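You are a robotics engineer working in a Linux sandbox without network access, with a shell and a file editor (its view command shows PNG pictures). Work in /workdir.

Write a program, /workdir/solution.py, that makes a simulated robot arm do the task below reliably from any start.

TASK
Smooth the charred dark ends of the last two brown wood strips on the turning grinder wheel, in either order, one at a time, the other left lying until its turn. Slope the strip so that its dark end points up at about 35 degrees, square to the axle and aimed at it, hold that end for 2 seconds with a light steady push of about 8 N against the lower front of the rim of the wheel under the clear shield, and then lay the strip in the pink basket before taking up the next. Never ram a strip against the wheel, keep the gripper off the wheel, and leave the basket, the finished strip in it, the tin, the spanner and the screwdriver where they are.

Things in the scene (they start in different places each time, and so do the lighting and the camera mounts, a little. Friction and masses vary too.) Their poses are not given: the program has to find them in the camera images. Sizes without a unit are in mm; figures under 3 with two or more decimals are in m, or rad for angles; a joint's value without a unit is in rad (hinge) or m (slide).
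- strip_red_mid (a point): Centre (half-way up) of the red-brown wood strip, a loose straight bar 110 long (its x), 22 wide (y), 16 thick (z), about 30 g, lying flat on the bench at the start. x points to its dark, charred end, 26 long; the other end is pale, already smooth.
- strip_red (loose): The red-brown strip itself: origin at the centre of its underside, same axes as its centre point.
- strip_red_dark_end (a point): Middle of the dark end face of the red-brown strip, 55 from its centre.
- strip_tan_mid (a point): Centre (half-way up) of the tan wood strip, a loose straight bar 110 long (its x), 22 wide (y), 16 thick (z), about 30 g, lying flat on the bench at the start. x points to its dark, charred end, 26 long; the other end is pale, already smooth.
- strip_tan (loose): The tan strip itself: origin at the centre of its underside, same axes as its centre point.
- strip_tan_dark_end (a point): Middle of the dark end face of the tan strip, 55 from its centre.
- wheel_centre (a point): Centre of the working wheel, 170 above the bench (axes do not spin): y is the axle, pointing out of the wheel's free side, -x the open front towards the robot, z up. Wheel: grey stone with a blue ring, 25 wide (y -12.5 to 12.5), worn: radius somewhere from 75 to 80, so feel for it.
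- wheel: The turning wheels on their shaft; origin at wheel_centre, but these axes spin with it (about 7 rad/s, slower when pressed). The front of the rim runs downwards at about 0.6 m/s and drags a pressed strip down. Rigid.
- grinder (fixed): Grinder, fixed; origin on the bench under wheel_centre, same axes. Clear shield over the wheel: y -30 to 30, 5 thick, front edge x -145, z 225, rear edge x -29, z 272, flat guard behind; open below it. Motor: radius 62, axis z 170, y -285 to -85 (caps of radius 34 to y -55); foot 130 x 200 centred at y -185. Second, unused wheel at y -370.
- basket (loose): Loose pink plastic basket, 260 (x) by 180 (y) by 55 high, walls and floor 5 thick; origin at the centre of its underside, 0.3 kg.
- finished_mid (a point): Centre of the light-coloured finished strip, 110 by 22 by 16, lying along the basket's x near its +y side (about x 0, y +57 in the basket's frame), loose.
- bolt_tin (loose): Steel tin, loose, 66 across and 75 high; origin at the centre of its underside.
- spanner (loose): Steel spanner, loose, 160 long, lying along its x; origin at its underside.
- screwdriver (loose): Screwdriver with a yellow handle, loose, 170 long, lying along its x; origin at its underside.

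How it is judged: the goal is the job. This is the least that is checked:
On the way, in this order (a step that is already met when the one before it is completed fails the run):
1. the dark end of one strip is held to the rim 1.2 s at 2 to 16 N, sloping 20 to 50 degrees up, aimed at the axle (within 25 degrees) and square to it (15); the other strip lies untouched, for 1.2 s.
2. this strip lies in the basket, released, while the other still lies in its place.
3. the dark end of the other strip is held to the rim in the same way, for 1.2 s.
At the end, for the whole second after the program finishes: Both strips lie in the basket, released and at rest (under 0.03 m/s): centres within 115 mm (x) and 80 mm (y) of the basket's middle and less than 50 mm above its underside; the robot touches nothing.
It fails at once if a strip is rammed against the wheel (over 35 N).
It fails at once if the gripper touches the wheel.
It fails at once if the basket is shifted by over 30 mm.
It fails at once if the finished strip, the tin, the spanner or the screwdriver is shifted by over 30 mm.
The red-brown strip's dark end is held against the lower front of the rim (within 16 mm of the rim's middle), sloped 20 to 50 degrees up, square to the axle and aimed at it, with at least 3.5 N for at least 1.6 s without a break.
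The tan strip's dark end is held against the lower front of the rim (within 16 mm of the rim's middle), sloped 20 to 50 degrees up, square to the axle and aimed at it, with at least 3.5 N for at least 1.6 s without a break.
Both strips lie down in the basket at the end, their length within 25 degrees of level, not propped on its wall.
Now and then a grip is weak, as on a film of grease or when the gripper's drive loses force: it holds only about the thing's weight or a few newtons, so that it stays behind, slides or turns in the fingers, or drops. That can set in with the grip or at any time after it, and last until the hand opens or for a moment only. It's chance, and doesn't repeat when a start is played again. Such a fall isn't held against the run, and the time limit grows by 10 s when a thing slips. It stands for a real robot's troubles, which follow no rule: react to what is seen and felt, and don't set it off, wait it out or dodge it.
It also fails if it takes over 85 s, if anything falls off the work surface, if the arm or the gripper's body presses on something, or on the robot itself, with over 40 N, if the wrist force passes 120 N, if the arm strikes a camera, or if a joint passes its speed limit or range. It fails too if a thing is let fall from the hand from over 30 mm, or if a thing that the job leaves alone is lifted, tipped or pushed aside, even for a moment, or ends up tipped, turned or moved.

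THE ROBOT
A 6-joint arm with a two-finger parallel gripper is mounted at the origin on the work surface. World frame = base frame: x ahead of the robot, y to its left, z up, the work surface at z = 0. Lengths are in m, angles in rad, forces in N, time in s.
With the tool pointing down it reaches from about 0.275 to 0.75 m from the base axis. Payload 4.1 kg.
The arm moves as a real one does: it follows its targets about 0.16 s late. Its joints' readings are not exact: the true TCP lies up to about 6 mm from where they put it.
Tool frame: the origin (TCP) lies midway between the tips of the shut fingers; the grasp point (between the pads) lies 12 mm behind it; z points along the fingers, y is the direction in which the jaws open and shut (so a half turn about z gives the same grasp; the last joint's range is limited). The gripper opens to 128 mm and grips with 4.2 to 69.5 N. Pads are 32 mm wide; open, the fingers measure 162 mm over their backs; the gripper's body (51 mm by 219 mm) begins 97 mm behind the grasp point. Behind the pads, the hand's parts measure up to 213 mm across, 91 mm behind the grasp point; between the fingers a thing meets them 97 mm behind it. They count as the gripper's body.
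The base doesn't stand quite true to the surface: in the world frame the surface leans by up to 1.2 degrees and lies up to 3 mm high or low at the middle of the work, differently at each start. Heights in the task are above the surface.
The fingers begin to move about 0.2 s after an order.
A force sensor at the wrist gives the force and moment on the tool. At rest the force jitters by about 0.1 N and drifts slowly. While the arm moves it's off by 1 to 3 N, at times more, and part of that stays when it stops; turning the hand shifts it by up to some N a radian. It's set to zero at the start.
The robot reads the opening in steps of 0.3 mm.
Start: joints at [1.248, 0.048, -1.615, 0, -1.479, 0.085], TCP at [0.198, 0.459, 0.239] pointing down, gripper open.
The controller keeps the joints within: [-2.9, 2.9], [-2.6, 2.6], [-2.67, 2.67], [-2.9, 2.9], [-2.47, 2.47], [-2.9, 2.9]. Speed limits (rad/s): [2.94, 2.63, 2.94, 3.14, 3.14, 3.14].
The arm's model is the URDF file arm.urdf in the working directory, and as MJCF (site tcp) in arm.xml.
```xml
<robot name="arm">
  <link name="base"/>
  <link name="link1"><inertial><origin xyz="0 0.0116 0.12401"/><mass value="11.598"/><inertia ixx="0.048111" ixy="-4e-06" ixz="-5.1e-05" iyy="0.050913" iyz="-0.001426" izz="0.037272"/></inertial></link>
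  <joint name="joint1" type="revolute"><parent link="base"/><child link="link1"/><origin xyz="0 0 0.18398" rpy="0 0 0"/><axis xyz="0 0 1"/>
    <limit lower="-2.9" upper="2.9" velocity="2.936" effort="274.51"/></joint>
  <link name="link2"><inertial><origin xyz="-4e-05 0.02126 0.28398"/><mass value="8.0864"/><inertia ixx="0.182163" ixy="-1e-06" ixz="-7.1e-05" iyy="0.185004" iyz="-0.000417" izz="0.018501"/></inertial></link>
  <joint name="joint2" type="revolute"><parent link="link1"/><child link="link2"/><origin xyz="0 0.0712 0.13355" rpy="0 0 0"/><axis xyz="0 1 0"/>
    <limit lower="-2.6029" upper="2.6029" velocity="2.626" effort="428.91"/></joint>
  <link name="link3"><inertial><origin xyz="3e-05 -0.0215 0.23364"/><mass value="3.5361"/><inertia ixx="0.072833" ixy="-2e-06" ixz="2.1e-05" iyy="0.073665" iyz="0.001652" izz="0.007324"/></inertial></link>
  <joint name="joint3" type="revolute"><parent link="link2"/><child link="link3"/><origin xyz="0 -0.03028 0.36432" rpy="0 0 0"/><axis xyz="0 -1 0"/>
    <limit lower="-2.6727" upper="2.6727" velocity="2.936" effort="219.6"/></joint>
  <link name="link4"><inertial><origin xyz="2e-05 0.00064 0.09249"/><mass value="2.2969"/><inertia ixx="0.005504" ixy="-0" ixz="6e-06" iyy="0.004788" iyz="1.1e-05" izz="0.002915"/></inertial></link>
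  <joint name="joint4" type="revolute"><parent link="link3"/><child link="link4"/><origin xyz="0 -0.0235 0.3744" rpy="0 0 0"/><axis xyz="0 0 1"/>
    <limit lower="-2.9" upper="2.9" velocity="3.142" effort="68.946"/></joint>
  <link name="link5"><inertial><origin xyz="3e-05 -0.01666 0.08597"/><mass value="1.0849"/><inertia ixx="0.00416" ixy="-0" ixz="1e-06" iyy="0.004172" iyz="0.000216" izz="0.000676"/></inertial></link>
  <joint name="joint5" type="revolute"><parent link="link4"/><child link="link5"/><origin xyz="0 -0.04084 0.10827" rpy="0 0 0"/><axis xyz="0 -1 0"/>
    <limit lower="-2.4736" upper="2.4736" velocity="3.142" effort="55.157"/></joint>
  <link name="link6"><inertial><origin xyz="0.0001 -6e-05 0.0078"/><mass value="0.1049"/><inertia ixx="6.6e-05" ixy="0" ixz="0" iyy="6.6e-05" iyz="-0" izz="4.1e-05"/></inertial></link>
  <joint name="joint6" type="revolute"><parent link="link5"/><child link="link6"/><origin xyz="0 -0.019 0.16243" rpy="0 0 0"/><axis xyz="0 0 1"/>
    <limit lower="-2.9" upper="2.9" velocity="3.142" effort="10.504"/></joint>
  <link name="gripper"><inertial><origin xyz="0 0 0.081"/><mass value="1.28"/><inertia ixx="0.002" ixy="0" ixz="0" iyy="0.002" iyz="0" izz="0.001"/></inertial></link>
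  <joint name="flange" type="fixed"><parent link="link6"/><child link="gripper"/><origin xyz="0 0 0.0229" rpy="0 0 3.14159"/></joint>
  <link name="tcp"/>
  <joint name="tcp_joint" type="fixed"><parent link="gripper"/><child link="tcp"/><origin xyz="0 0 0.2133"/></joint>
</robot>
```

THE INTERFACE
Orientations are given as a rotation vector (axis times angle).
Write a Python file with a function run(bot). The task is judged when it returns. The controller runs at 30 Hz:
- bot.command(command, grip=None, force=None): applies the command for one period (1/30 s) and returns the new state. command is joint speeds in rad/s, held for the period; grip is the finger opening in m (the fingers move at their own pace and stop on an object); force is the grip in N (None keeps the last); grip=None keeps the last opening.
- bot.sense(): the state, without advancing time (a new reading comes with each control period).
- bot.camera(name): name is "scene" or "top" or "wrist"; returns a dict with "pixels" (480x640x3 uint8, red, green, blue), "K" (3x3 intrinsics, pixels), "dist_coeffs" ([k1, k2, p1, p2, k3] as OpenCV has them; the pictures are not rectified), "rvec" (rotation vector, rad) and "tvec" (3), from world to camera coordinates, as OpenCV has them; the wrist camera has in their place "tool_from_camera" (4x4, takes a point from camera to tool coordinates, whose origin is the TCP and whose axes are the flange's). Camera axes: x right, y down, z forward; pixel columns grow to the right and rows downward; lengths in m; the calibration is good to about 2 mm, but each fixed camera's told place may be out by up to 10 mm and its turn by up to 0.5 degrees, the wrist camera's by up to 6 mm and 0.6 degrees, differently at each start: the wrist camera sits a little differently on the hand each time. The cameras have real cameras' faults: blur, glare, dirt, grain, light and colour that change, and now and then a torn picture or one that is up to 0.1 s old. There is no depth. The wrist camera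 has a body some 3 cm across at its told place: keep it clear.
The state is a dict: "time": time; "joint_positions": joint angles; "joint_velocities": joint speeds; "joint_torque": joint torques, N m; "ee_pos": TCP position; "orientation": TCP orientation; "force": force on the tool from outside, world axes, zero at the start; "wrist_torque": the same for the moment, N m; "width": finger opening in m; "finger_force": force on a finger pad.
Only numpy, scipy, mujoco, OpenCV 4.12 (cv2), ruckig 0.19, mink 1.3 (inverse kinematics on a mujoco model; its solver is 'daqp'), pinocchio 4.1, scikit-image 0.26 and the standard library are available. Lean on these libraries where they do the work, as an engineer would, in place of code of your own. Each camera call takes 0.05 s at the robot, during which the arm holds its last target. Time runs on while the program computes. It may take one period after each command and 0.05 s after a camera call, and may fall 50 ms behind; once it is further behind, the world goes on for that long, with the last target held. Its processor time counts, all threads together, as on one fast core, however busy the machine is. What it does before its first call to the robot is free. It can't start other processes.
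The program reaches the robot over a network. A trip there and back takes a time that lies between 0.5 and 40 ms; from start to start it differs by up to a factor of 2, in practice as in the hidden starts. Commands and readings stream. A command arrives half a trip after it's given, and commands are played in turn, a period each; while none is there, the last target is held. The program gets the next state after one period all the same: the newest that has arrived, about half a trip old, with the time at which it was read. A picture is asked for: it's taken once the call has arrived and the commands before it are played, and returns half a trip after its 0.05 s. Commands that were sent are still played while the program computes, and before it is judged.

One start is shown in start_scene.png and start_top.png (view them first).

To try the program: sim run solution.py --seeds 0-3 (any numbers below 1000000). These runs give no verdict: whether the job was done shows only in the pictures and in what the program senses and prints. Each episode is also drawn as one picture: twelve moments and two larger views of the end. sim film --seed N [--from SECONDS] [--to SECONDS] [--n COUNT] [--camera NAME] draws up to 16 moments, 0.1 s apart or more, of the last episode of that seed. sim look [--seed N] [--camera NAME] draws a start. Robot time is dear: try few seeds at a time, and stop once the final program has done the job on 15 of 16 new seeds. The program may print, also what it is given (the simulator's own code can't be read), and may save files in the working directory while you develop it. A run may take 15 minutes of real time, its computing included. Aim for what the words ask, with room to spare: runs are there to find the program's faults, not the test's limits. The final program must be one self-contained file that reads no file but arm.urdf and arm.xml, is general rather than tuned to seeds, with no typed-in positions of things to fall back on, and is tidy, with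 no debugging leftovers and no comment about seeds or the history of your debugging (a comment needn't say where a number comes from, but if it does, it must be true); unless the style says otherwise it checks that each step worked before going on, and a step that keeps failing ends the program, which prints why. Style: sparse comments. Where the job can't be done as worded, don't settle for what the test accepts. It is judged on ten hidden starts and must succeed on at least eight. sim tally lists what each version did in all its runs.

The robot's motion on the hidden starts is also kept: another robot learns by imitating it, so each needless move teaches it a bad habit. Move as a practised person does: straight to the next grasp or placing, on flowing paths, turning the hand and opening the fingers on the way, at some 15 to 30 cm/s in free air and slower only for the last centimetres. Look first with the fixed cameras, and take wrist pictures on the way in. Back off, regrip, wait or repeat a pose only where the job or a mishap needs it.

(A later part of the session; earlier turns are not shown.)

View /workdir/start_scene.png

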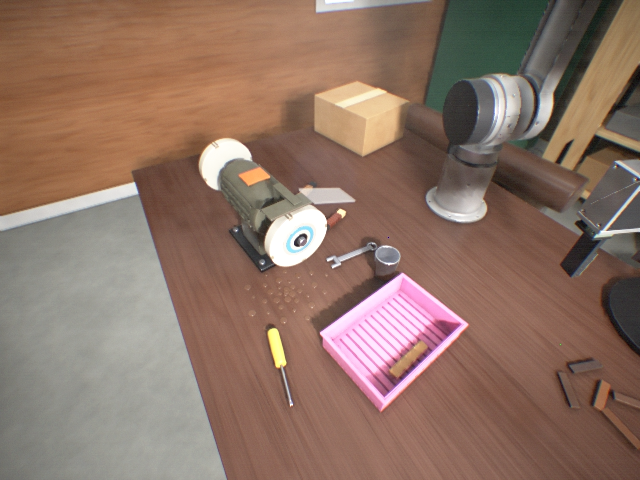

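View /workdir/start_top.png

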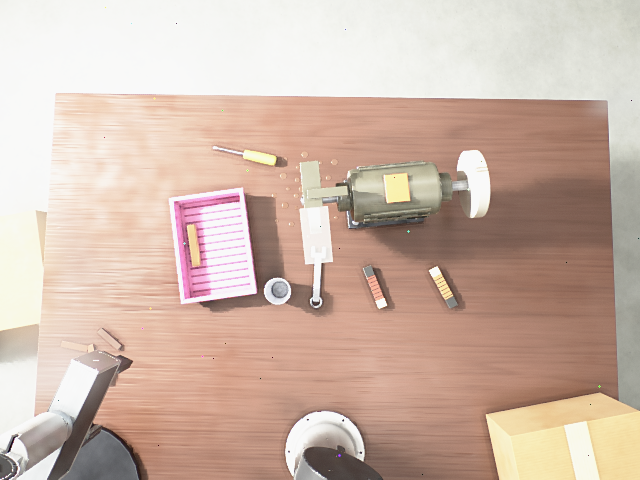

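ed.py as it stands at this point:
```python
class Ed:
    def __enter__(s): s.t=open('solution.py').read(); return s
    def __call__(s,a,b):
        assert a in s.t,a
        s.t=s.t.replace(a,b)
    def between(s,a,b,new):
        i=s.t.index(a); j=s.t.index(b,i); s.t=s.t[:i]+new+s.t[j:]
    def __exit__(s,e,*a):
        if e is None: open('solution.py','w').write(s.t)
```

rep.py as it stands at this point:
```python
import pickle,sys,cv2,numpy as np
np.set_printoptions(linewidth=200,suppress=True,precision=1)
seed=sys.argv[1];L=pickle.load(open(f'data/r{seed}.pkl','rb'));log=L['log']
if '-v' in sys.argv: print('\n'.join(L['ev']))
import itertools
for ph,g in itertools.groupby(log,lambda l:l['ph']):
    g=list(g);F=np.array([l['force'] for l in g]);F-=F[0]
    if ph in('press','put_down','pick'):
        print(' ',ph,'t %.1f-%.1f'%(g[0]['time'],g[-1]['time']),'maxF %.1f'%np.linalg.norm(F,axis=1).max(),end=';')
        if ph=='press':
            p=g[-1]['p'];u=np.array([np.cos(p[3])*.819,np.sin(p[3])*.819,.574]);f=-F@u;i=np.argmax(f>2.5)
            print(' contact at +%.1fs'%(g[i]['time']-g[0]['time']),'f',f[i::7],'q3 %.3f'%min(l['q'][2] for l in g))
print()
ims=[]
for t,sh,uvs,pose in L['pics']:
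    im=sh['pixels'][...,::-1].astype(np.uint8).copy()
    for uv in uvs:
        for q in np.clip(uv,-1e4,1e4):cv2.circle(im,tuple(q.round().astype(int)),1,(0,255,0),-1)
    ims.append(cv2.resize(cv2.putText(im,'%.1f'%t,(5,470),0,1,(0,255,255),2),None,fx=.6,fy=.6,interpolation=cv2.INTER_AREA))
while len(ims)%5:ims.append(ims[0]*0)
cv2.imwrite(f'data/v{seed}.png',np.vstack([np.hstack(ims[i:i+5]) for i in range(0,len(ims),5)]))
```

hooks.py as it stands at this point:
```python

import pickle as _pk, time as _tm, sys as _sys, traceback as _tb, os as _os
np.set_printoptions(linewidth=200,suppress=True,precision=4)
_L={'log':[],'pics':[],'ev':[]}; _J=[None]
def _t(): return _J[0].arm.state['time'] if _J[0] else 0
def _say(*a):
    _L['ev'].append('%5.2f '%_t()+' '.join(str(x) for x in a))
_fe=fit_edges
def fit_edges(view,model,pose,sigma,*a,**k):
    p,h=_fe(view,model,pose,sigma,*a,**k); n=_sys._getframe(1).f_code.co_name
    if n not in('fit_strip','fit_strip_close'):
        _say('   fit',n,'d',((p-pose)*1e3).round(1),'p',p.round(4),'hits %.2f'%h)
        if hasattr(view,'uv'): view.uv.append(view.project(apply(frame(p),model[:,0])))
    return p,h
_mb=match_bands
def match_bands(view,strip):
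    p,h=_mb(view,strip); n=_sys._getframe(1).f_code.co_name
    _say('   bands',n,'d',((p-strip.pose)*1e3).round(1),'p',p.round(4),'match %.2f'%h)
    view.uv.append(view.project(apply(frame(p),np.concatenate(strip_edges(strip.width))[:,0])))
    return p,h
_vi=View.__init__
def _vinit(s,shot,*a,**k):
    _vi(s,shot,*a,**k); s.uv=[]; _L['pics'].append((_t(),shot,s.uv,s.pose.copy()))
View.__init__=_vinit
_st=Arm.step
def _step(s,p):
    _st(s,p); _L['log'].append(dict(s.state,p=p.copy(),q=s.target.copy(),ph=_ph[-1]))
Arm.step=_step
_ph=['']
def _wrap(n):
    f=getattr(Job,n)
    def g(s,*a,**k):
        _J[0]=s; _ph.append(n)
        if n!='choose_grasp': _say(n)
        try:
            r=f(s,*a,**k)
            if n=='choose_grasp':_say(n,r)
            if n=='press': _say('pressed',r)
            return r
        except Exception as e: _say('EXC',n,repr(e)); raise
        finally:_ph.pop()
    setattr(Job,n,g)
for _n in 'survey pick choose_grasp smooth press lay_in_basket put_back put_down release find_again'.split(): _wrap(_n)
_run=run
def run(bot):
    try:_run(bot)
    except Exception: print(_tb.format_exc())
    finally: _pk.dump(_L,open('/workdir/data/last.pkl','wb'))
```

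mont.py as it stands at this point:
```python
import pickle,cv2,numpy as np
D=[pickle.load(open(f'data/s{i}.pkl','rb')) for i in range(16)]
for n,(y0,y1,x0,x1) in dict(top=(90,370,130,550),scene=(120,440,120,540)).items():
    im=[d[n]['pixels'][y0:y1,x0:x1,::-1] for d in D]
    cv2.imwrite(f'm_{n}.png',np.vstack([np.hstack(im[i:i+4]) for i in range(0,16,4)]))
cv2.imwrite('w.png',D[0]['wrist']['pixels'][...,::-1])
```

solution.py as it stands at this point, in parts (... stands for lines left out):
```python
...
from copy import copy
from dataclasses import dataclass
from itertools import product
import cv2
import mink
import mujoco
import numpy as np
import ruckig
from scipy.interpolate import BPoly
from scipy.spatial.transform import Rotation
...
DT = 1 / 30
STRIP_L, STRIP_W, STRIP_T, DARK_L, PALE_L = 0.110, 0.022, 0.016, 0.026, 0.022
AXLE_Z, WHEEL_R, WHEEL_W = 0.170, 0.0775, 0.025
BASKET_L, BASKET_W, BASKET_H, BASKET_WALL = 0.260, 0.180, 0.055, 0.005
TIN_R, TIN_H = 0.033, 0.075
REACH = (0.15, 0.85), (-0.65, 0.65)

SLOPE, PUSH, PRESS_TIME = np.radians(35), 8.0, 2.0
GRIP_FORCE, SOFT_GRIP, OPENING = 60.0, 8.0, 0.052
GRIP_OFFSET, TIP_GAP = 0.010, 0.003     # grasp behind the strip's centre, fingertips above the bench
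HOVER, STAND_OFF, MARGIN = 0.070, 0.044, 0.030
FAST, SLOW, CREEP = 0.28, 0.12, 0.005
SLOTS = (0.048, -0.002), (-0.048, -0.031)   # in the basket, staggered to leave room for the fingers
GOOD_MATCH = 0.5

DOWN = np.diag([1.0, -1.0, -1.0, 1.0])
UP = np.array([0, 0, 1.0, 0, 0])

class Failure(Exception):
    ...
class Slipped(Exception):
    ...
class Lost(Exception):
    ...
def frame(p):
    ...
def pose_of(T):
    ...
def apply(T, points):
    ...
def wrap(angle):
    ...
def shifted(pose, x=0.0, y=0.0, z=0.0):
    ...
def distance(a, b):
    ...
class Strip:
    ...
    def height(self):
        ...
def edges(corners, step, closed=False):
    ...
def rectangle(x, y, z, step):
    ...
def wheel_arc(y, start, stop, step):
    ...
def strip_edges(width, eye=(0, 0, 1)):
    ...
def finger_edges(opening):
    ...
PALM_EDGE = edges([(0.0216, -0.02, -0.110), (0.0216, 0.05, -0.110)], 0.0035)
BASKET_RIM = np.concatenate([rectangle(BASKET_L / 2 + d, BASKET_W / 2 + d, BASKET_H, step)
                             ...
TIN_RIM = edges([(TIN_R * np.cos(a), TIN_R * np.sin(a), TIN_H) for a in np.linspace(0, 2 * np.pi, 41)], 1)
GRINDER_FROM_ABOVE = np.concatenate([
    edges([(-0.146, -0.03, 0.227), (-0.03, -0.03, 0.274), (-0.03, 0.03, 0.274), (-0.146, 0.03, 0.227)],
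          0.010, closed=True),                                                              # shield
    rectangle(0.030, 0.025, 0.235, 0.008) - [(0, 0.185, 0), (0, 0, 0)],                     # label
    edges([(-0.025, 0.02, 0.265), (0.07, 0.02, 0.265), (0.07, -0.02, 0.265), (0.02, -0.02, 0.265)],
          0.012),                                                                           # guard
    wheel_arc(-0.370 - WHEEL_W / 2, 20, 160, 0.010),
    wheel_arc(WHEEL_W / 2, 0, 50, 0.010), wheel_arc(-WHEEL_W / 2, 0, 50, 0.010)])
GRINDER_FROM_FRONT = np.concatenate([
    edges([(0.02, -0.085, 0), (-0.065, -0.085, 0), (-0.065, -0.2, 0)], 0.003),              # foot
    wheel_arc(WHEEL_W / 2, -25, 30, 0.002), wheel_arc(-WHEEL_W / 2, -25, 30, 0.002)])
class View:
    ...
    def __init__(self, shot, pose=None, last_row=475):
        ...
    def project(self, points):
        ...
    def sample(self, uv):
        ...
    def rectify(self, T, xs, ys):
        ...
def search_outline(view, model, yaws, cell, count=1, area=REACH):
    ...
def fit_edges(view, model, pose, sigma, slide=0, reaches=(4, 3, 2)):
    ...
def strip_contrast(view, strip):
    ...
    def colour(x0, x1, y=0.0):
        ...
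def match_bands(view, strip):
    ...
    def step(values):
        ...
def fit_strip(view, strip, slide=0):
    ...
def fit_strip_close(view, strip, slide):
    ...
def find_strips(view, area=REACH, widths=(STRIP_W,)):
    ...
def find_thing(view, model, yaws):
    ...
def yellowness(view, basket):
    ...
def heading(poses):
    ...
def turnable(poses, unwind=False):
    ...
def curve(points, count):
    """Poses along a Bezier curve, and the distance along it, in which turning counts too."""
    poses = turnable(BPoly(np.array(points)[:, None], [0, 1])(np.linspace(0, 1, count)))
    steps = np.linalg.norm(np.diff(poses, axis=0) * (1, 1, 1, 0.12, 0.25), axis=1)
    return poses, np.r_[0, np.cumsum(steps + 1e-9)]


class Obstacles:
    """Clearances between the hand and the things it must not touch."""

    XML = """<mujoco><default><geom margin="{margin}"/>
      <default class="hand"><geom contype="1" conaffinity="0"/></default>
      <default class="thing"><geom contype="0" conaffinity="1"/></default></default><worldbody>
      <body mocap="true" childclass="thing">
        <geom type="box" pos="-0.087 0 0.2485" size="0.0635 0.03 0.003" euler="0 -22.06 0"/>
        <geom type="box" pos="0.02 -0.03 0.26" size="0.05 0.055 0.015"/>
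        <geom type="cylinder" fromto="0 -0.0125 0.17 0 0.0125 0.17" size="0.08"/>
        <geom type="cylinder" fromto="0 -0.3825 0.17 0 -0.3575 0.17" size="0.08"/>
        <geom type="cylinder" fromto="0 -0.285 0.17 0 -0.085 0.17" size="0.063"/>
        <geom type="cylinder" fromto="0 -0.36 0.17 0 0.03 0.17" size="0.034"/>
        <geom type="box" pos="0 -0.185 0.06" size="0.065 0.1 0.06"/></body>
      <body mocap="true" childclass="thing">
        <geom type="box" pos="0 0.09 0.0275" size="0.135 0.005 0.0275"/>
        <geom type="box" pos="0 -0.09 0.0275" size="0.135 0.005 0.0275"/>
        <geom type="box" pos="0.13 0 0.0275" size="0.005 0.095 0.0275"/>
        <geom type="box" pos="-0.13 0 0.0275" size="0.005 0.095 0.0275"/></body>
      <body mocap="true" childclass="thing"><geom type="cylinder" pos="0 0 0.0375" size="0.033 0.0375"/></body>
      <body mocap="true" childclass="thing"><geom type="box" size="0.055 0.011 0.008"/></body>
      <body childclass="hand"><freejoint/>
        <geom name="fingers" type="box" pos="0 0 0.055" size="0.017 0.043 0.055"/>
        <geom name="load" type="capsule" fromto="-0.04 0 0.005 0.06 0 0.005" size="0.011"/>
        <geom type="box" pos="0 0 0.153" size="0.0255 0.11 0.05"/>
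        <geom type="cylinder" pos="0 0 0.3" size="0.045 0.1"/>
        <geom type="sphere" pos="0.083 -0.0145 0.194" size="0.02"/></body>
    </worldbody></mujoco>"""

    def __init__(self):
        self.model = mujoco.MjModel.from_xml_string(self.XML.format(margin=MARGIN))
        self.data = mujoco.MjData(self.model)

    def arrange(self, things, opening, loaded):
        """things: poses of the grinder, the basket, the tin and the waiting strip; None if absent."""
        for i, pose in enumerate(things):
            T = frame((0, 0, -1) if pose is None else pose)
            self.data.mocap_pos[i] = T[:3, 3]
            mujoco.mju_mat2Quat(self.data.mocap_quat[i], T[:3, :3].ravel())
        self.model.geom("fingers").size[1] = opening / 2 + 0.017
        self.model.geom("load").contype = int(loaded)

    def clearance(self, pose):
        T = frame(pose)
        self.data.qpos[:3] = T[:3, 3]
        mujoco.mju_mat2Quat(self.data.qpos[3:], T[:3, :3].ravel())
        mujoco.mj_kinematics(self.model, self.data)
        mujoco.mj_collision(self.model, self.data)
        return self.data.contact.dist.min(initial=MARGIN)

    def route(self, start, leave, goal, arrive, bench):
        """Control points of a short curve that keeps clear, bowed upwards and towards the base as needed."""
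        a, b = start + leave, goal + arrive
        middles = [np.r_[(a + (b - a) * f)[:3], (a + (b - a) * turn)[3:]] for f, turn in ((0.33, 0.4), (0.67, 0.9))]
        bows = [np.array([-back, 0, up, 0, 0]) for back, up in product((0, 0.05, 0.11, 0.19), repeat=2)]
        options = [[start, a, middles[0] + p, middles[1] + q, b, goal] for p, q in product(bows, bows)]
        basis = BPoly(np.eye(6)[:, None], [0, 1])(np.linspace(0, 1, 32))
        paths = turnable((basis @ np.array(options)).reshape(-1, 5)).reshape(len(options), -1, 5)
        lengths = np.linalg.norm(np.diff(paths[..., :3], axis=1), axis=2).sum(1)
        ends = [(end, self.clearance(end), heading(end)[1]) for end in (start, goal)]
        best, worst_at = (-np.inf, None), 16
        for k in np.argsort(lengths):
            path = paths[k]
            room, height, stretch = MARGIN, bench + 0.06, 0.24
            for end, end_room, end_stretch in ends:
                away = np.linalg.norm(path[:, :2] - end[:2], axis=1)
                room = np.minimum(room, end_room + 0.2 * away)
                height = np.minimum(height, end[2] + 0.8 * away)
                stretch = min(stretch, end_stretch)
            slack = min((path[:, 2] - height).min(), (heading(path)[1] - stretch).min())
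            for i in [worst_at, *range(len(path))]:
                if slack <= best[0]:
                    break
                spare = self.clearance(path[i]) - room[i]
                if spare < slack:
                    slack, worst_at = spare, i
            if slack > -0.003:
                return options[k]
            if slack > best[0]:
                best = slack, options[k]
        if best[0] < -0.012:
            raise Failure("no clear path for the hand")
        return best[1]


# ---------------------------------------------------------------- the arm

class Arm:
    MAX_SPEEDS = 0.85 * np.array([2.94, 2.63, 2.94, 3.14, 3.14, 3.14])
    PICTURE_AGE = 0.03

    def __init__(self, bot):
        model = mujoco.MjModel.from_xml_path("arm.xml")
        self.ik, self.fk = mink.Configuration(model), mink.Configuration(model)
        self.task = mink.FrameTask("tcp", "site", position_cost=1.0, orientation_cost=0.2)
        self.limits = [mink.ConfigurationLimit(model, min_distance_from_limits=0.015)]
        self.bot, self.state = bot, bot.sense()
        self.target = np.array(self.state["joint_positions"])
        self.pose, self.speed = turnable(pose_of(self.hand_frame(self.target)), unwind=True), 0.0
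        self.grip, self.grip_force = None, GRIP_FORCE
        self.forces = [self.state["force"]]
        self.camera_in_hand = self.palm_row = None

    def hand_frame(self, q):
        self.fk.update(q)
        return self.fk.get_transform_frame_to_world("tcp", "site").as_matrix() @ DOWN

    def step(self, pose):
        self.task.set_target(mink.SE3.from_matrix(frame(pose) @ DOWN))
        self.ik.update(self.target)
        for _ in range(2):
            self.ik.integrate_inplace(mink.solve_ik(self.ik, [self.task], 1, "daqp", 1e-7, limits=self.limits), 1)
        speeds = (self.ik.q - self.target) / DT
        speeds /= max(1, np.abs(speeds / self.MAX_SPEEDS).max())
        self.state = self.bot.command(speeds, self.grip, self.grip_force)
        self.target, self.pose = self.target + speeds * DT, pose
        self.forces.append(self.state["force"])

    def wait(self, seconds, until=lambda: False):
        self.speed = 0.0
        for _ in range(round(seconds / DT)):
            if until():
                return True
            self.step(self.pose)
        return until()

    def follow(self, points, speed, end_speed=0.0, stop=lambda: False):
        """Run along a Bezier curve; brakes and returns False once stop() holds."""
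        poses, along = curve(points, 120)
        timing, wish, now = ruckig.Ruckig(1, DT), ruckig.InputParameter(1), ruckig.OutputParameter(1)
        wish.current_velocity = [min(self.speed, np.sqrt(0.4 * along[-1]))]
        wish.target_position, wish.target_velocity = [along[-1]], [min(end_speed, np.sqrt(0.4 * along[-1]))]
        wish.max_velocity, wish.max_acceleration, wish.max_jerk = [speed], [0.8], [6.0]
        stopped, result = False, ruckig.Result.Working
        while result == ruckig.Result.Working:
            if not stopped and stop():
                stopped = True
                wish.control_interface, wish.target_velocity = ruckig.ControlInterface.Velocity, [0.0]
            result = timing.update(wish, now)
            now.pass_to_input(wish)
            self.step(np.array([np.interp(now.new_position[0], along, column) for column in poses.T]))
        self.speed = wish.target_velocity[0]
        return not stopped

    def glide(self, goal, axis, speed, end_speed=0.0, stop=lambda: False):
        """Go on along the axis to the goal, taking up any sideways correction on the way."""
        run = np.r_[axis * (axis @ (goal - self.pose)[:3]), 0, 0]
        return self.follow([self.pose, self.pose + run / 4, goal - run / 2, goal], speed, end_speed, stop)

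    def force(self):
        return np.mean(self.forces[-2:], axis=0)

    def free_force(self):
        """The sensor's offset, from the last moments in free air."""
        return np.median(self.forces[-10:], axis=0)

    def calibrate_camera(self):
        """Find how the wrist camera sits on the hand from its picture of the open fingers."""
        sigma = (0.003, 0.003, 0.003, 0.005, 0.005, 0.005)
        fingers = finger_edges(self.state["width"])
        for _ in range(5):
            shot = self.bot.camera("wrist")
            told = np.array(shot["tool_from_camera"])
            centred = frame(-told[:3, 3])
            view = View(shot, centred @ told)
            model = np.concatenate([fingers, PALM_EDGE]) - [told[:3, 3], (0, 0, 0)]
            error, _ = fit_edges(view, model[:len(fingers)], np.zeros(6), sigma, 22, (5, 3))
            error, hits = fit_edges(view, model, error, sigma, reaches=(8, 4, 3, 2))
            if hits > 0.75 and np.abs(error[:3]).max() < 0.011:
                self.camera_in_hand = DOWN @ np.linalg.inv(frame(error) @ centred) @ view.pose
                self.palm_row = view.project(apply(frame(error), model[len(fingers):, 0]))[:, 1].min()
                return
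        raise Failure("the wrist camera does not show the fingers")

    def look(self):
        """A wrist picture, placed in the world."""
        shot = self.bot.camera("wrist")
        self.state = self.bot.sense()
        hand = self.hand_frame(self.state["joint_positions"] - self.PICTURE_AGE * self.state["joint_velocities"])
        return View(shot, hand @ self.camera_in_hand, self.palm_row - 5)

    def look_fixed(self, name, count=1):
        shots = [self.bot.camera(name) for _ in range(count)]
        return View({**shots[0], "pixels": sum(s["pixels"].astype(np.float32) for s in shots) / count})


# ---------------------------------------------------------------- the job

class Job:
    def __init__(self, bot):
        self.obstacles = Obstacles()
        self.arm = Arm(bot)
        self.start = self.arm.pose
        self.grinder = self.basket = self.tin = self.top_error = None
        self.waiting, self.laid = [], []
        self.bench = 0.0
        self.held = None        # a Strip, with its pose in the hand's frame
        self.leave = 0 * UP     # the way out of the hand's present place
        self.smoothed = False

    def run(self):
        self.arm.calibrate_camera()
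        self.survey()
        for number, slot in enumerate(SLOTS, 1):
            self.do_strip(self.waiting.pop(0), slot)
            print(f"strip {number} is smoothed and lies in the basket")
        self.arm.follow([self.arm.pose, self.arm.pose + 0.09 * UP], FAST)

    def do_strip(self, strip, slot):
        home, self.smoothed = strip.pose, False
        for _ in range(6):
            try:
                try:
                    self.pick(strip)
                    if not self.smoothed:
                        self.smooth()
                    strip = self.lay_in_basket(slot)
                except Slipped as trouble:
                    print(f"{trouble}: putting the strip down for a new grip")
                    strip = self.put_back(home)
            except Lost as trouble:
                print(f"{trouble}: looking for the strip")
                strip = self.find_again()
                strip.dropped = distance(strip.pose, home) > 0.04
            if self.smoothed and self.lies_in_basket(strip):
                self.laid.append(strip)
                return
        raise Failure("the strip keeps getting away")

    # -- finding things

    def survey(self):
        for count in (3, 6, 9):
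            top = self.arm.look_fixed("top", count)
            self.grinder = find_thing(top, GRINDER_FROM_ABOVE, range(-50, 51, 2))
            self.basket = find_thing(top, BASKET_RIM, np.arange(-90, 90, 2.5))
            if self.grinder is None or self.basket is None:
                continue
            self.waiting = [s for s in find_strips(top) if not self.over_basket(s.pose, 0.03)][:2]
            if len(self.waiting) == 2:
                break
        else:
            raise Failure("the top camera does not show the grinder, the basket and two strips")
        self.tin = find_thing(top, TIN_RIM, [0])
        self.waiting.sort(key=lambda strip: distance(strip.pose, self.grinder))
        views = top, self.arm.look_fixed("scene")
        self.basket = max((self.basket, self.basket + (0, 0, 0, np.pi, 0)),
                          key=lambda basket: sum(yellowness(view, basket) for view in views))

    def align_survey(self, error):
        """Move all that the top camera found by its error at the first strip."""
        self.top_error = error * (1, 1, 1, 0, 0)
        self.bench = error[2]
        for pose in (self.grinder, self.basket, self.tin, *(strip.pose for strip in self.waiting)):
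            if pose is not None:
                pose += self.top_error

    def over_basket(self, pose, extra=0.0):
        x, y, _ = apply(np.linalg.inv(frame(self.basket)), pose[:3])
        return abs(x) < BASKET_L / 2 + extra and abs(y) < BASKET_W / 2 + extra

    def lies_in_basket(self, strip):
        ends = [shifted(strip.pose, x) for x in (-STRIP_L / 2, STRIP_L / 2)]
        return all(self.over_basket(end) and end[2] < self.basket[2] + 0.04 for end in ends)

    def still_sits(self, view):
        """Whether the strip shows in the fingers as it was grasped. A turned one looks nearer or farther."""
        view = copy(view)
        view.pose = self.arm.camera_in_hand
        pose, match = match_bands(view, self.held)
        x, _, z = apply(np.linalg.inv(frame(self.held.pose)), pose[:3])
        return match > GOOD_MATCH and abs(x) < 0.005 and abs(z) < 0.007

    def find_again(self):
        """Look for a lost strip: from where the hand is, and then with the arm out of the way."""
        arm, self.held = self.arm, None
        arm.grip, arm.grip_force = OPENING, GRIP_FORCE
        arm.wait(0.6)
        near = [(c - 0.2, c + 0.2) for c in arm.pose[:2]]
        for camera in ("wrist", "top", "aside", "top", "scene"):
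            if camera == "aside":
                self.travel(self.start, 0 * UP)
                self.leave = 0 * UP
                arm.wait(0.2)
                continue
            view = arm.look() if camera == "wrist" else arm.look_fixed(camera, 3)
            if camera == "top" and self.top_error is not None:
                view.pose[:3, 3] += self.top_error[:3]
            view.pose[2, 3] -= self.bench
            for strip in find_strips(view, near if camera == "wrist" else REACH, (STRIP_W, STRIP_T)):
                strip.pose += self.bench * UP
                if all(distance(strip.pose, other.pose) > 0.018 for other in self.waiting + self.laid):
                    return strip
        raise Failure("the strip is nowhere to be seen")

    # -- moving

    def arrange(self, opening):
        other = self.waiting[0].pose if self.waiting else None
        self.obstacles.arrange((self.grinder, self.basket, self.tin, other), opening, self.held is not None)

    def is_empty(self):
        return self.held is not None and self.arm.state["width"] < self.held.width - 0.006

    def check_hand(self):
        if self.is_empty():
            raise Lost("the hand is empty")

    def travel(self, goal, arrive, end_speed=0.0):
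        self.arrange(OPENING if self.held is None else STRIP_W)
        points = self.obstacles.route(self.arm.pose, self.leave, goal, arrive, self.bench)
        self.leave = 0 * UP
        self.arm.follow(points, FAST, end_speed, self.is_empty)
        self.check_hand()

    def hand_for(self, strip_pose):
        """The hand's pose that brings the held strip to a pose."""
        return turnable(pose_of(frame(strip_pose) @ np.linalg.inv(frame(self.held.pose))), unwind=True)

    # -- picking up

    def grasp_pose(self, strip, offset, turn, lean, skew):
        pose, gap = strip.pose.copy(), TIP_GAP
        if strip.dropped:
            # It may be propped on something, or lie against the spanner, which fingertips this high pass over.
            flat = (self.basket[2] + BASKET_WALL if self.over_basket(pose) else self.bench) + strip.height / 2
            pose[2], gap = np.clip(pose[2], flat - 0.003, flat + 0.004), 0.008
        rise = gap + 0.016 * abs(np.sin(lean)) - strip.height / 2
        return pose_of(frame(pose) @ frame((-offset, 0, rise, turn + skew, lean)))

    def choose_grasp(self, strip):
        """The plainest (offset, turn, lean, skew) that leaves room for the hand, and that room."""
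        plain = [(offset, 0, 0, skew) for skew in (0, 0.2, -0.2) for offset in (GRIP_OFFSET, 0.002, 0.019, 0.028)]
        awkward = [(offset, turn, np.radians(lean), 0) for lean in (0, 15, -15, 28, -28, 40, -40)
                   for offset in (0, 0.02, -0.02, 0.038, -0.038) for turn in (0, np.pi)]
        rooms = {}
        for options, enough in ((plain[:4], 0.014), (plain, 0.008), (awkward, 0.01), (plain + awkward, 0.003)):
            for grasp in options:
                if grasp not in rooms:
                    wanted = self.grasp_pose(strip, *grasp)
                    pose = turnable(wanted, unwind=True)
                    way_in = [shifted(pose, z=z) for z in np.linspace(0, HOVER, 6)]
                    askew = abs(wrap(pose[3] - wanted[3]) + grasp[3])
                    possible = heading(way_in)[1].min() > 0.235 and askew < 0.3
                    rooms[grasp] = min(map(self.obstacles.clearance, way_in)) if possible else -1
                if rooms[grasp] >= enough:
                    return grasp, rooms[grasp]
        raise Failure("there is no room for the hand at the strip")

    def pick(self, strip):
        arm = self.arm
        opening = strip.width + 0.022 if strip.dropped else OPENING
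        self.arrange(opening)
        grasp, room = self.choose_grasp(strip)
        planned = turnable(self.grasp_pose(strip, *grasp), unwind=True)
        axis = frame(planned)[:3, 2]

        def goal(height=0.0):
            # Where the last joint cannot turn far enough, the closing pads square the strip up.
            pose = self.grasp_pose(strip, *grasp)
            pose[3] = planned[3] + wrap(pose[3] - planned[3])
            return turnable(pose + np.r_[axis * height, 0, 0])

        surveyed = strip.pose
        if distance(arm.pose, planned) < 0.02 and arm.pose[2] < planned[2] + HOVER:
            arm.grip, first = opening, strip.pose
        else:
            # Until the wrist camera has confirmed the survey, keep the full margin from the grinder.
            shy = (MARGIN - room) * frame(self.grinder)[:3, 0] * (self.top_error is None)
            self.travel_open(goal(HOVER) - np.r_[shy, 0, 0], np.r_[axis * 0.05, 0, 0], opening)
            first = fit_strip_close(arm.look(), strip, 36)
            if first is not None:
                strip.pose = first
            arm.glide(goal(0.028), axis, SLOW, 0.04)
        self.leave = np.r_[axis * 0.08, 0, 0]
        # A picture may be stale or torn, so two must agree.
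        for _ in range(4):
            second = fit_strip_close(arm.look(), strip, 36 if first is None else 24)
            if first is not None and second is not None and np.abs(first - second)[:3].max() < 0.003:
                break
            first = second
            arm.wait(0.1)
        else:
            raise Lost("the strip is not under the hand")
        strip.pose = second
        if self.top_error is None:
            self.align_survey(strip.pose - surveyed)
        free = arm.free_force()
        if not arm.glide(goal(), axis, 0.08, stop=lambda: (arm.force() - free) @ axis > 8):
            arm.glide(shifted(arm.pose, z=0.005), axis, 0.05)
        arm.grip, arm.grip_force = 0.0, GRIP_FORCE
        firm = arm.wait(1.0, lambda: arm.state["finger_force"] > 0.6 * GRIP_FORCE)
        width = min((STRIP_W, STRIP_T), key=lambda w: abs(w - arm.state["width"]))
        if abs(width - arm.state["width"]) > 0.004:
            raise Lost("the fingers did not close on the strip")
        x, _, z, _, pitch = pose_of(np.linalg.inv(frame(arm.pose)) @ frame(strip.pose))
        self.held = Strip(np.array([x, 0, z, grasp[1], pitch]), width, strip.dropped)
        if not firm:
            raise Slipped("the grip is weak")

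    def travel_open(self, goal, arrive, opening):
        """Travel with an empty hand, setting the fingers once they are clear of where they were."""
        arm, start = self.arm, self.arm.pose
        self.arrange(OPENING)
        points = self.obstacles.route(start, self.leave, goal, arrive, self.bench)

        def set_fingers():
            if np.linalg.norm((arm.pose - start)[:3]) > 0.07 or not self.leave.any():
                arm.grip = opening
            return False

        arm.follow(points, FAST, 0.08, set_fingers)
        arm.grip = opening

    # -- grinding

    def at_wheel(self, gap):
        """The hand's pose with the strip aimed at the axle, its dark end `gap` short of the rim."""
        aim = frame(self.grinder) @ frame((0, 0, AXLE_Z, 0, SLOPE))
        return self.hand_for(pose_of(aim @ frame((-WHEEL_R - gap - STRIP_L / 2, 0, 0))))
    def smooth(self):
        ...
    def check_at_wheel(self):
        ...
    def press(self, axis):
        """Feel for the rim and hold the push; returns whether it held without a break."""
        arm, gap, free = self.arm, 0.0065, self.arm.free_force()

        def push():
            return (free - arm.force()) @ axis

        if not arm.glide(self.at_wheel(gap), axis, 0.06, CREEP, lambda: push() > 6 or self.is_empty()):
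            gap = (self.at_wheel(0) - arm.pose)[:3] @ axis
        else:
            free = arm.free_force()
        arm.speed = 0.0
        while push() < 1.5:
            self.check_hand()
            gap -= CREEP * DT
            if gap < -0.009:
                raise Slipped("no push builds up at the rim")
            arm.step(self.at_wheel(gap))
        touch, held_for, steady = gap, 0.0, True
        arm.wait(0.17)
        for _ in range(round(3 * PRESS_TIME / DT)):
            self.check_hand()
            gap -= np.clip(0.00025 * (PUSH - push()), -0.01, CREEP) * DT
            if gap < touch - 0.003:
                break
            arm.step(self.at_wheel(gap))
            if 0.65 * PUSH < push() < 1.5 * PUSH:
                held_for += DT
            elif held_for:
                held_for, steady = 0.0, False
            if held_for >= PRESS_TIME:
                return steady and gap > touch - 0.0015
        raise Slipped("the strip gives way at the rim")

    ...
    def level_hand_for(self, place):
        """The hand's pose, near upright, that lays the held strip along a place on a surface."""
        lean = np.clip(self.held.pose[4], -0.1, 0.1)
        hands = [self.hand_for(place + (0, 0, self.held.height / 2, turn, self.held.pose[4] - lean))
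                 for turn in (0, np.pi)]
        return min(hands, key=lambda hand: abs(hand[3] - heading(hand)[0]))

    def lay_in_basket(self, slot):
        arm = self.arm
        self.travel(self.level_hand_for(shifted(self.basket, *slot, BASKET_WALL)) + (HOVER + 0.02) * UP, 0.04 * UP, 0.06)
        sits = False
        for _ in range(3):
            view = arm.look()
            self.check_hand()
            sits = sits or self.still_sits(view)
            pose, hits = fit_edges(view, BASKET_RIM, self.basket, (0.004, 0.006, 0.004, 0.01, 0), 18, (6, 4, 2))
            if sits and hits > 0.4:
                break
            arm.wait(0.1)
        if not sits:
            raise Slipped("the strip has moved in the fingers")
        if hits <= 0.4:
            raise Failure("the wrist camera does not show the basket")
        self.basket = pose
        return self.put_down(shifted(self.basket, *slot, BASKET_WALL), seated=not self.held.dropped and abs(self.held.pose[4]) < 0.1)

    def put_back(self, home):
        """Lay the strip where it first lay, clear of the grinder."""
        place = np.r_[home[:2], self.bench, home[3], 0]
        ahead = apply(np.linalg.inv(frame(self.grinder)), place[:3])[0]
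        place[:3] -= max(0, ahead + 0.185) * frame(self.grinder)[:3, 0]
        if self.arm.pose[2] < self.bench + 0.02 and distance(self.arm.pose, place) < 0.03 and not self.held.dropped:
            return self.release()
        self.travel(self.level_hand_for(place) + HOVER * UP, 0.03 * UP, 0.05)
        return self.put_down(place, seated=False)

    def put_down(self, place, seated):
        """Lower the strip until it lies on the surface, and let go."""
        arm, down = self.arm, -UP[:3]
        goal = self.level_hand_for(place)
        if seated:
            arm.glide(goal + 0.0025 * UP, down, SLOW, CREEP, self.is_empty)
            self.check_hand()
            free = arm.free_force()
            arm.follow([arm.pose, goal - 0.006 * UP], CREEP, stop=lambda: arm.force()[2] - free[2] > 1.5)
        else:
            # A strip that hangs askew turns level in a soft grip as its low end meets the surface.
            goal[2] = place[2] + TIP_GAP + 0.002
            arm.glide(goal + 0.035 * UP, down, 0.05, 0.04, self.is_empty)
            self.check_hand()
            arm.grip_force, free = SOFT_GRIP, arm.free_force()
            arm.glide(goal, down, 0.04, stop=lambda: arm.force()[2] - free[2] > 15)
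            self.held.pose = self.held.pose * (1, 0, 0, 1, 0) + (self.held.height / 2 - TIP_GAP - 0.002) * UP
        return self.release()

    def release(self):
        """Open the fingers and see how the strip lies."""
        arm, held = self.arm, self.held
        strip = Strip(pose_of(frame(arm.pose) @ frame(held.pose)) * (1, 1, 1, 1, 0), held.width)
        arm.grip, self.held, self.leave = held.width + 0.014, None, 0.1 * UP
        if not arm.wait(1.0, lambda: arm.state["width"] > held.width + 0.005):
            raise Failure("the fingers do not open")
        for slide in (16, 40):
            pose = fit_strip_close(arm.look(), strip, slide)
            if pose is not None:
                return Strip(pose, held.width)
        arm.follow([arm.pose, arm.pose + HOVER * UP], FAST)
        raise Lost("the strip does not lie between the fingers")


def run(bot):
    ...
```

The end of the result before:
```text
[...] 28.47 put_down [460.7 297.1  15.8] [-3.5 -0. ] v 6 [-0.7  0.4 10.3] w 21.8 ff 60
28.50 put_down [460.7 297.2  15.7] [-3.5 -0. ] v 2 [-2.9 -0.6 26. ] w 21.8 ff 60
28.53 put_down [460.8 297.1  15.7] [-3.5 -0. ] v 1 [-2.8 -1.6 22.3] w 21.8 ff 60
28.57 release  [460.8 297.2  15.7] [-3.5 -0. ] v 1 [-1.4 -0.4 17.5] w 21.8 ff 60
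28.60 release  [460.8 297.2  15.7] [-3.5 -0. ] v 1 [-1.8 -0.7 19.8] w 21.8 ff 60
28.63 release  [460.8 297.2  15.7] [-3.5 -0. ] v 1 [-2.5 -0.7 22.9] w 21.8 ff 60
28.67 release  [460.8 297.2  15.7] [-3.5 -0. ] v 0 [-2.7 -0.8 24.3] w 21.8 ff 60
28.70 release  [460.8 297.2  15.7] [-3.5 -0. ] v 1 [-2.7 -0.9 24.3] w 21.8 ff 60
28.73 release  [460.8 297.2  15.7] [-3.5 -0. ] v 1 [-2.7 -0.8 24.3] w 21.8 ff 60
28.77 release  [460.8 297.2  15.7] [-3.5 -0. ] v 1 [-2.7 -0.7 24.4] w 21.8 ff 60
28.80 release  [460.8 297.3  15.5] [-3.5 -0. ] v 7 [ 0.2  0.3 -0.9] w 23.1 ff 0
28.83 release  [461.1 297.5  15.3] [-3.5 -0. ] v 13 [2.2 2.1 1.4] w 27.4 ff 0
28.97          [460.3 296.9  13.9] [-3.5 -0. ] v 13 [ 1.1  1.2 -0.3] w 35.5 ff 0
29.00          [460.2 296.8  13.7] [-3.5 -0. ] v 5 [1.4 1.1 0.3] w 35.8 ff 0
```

```bash
cd /workdir; python - <<'E'
from ed import Ed
with Ed() as r:
    r("self.palm_row - 5","self.palm_row - 25")
    r("0.070, 0.044, 0.030","0.055, 0.044, 0.030");r("0.28, 0.12, 0.005","0.28, 0.12, 0.007");r("60.0, 8.0, 0.052","60.0, 5.0, 0.052")
    r("for f, turn in ((0.33, 0.4), (0.67, 0.9))]","for f, turn in ((0.15, 0.3), (0.85, 0.9))]")
    r("for back, up in product((0, 0.05, 0.11, 0.19), repeat=2)]","for back, up in product((0, 0.03, 0.07, 0.12, 0.19), (0, 0.04, 0.09, 0.16))]")
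    r("MARGIN, bench + 0.06, 0.24","MARGIN, bench + 0.06, 0.3")
    r("stretch = min(stretch, end_stretch)","stretch = np.minimum(stretch, end_stretch + 0.2 * np.maximum(away - 0.08, 0))")
    r("[self.pose, self.pose + run / 4, goal - run / 2, goal]","[self.pose, self.pose + run / 5, goal - 0.7 * run, goal - 0.4 * run, goal]")
    r.between("        surveyed = strip.pose","        if self.top_error is None:\n            self.align",'''        if distance(arm.pose, planned) > 0.02 or arm.pose[2] > planned[2] + HOVER:
            # Until the wrist camera has confirmed the survey, keep the full margin from the grinder.
            shy = (MARGIN - room) * frame(self.grinder)[:3, 0] * (self.top_error is None)
            self.travel(goal(HOVER) - np.r_[shy, 0, 0], np.r_[axis * 0.04, 0, 0], 0.03, opening)
        arm.grip, self.leave = opening, np.r_[axis * 0.08, 0, 0]
        surveyed, strip.pose = strip.pose, self.see_lying(strip)
''')
    r.between("    def travel_open","    # -- grinding","")
    r.between("    def travel(","    def hand_for",'''    def travel(self, goal, arrive, end_speed=0.0, opening=None):
        """Move round the obstacles, setting the fingers once they are clear of where they were."""
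        arm, start = self.arm, self.arm.pose
        self.arrange(OPENING if self.held is None else STRIP_W)

        def watch():
            if opening and np.linalg.norm((arm.pose - start)[:3]) > 0.06:
                arm.grip = opening
            return self.is_empty()

        arm.follow(self.obstacles.route(start, self.leave, goal, arrive, self.bench), FAST, end_speed, watch)
        self.leave = 0 * UP
        self.check_hand()

''')
    r("    def still_sits",'''    def see_lying(self, strip):
        """The strip's pose from the wrist camera. A picture may be stale or torn, so two must agree."""
        seen = []
        for _ in range(6):
            pose = fit_strip_close(self.arm.look(), strip, 40)
            if pose is not None:
                if any(np.abs(pose - other)[:3].max() < 0.003 for other in seen):
                    return pose
                seen.append(pose)
        raise Lost("the strip is not under the hand")

    def still_sits''')
    r("                self.leave = 0 * UP\n                arm.wait","                arm.wait")
    r("arm, gap, free = self.arm, 0.0065, self.arm.free_force()","arm, free = self.arm, self.arm.free_force()\n        gap = 0.011 if self.felt_gap is None else self.felt_gap + 0.006")
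    r("if gap < -0.009:","if gap < (-0.011 if self.felt_gap is None else self.felt_gap - 0.007):")
    r("                return steady and","                self.felt_gap = touch\n                return steady and")
    r("self.tin = self.top_error = None","self.tin = self.top_error = self.felt_gap = None")
    r.between("    def lay_in_basket","    def put_back",'''    def lay_in_basket(self, slot):
        arm = self.arm
        self.travel(self.level_hand_for(shifted(self.basket, *slot, BASKET_WALL)) + 0.085 * UP, 0.04 * UP, 0.04)
        sits, placed = False, bool(self.laid)
        for _ in range(3):
            view = arm.look()
            self.check_hand()
            sits = sits or self.still_sits(view)
            if not placed:
                pose, hits = fit_edges(view, BASKET_RIM, self.basket, (0.006, 0.006, 0.004, 0.01, 0), 22, (6, 4, 2))
                if hits > 0.4:
                    self.basket, placed = pose, True
            if sits and placed:
                return self.put_down(shifted(self.basket, *slot, BASKET_WALL), seated=not self.held.dropped)
        if not sits:
            raise Slipped("the strip has moved in the fingers")
        raise Failure("the wrist camera does not show the basket")

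''')
    r.between("    def put_down","    def release",'''    def put_down(self, place, seated):
        """Lower the strip on to the surface and let go. In a soft grip it yields as it lands, and turns level."""
        arm, goal = self.arm, self.level_hand_for(place) + 0.001 * UP
        speed, soften_at = SLOW, 0.025
        if not seated or abs(self.held.pose[4]) > 0.1:
            goal[2], speed, soften_at = place[2] + TIP_GAP + 0.002, 0.05, 0.045
            self.held.pose = self.held.pose * (1, 0, 0, 1, 0) + (self.held.height / 2 - TIP_GAP - 0.002) * UP
        free = arm.free_force()

        def watch():
            if arm.pose[2] < goal[2] + soften_at:
                arm.grip_force = SOFT_GRIP
            return self.is_empty() or arm.force()[2] - free[2] > 15

        arm.glide(goal, -UP[:3], speed, stop=watch)
        self.check_hand()
        return self.release()

''')
s=open('rep.py').read()
s=s.replace("print()\n","""print()
q=np.array([l['q'] for l in log]);v=abs(np.diff(q,axis=0))*30;print('  cmd speed max',v.max(0),[round(log[i]['time'],1) for i in v.argmax(0)],'q3min %.3f q5max %.2f'%(q[:,2].min(),q[:,4].max()))
""")
open('rep.py','w').write(s)
s=open('hooks.py').read()
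s=s.replace("_say('pressed',r)","_say('pressed',r,'felt',round(s.felt_gap*1e3,1))\n            if n=='put_down':_say('floor err mm',round(1e3*(r.pose[2]-r.height/2-a[0][2]),1))")
open('hooks.py','w').write(s)
E
python rep.py 10 | tail -1
cat > plan.py <<'E'
import pickle,time,sys
from solution import *
np.set_printoptions(linewidth=200,suppress=True,precision=2)
class Bot:
    def __init__(s,d): s.d=d
    def sense(s): return s.d['s']
    def camera(s,n): return dict(s.d[n],pixels=s.d[n]['pixels']/2+s.d[n+'2']['pixels']/2) if n=='top' else s.d[n]
    def command(s,*a): return s.d['s']
ims=[]
for i in range(16):
    j=Job(Bot(pickle.load(open(f'data/s{i}.pkl','rb'))));j.survey();a=j.arm;P=[];Q=[];o=[]
    st0=a.step
    def st(p): st0(p);P.append(p);Q.append(a.target.copy())
    a.step=st
    def tr(*x):
        n=len(P);p0=a.pose;t=time.time();pts=j.obstacles.route(a.pose,j.leave,x[0],x[1],0) if j.arrange(OPENING if j.held is None else .022) is None else 0;t=time.time()-t
        j.travel(*x);p=np.array(P[n:]);q=np.array(Q[n:])
        o.append('%.2f/%.1fs/c%.0f/v%.1f/%dms'%(np.linalg.norm(np.diff(p[:,:3],axis=0),axis=1).sum()/np.linalg.norm(p[-1,:3]-p0[:3]),len(p)/30,1e3*min(map(j.obstacles.clearance,p)),abs(np.diff(q,axis=0)).max()*30,t*1e3))
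    for slot in SLOTS:
        s=j.waiting.pop(0);j.arrange(OPENING);g,room=j.choose_grasp(s);o.append(str(np.array(g)))
        gp=turnable(j.grasp_pose(s,*g),True);tr(shifted(gp,z=HOVER),.04*UP,.03);a.glide(gp,UP[:3],.1)
        j.held=Strip(np.array([g[0],0,.005,0,0]));j.leave=.08*UP;b=np.r_[-frame(j.grinder)[:3,0],0,0]
        tr(j.at_wheel(STAND_OFF+.01-g[0]),.04*b,.04);ax=frame(a.pose)[:3,0];a.glide(j.at_wheel(0),ax,.1);a.glide(j.at_wheel(.02),ax,.1,.08);j.leave=.05*b
        pl=j.level_hand_for(shifted(j.basket,*slot,.005));tr(pl+.085*UP,.04*UP,.04);a.glide(pl,UP[:3],.1);j.held=None;j.leave=.1*UP
    Q=np.array(Q);print(i,*o,'q3 %.3f q6 %.2f'%(Q[:,2].min(),abs(Q[:,5]).max()))
    P=np.array(P);v=View(a.bot.d['top']);im=np.full((400,480,3),255,np.uint8)
    f=lambda p:np.c_[260-p[:,1]*500,400-(p[:,0]-.1)*500].astype(np.int32)
    for m,p in((GRINDER_FROM_ABOVE,j.grinder),(BASKET_RIM,j.basket),(TIN_RIM,j.tin)):
        for q in f(apply(frame(p),m[:,0])):cv2.circle(im,tuple(map(int,q)),1,(0,0,0),-1)
    cv2.polylines(im,[f(P)],False,(255,0,0),1,cv2.LINE_AA);cv2.polylines(im,[np.c_[260-P[:,1]*500,130-P[:,2]*500].astype(np.int32)],False,(0,0,255),1,cv2.LINE_AA);ims.append(im)
cv2.imwrite('z1.png',np.vstack([np.hstack(ims[i:i+4]) for i in range(0,16,4)]))
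E
OMP_NUM_THREADS=1 python plan.py
```

View /workdir/z1.png

```text
  cmd speed max [1.4 1.  1.1 1.5 1.3 2.7] [7.2, 6.9, 12.9, 7.4, 7.2, 7.2] q3min -2.606 q5max -0.34
Traceback (most recent call last):
  File "/workdir/plan.py", line 21, in <module>
    gp=turnable(j.grasp_pose(s,*g),True);tr(shifted(gp,z=HOVER),.04*UP,.03);a.glide(gp,UP[:3],.1)
                                         ~~^^^^^^^^^^^^^^^^^^^^^^^^^^^^^^^^
  File "/workdir/plan.py", line 16, in tr
    n=len(P);p0=a.pose;t=time.time();pts=j.obstacles.route(a.pose,j.leave,x[0],x[1],0) if j.arrange(OPENING if j.held is None else .022) is None else 0;t=time.time()-t
                                         ~~~~~~~~~~~~~~~~~^^^^^^^^^^^^^^^^^^^^^^^^^^^^
  File "/workdir/solution.py", line 460, in route
    raise Failure("no clear path for the hand")
solution.Failure: no clear path for the hand
```

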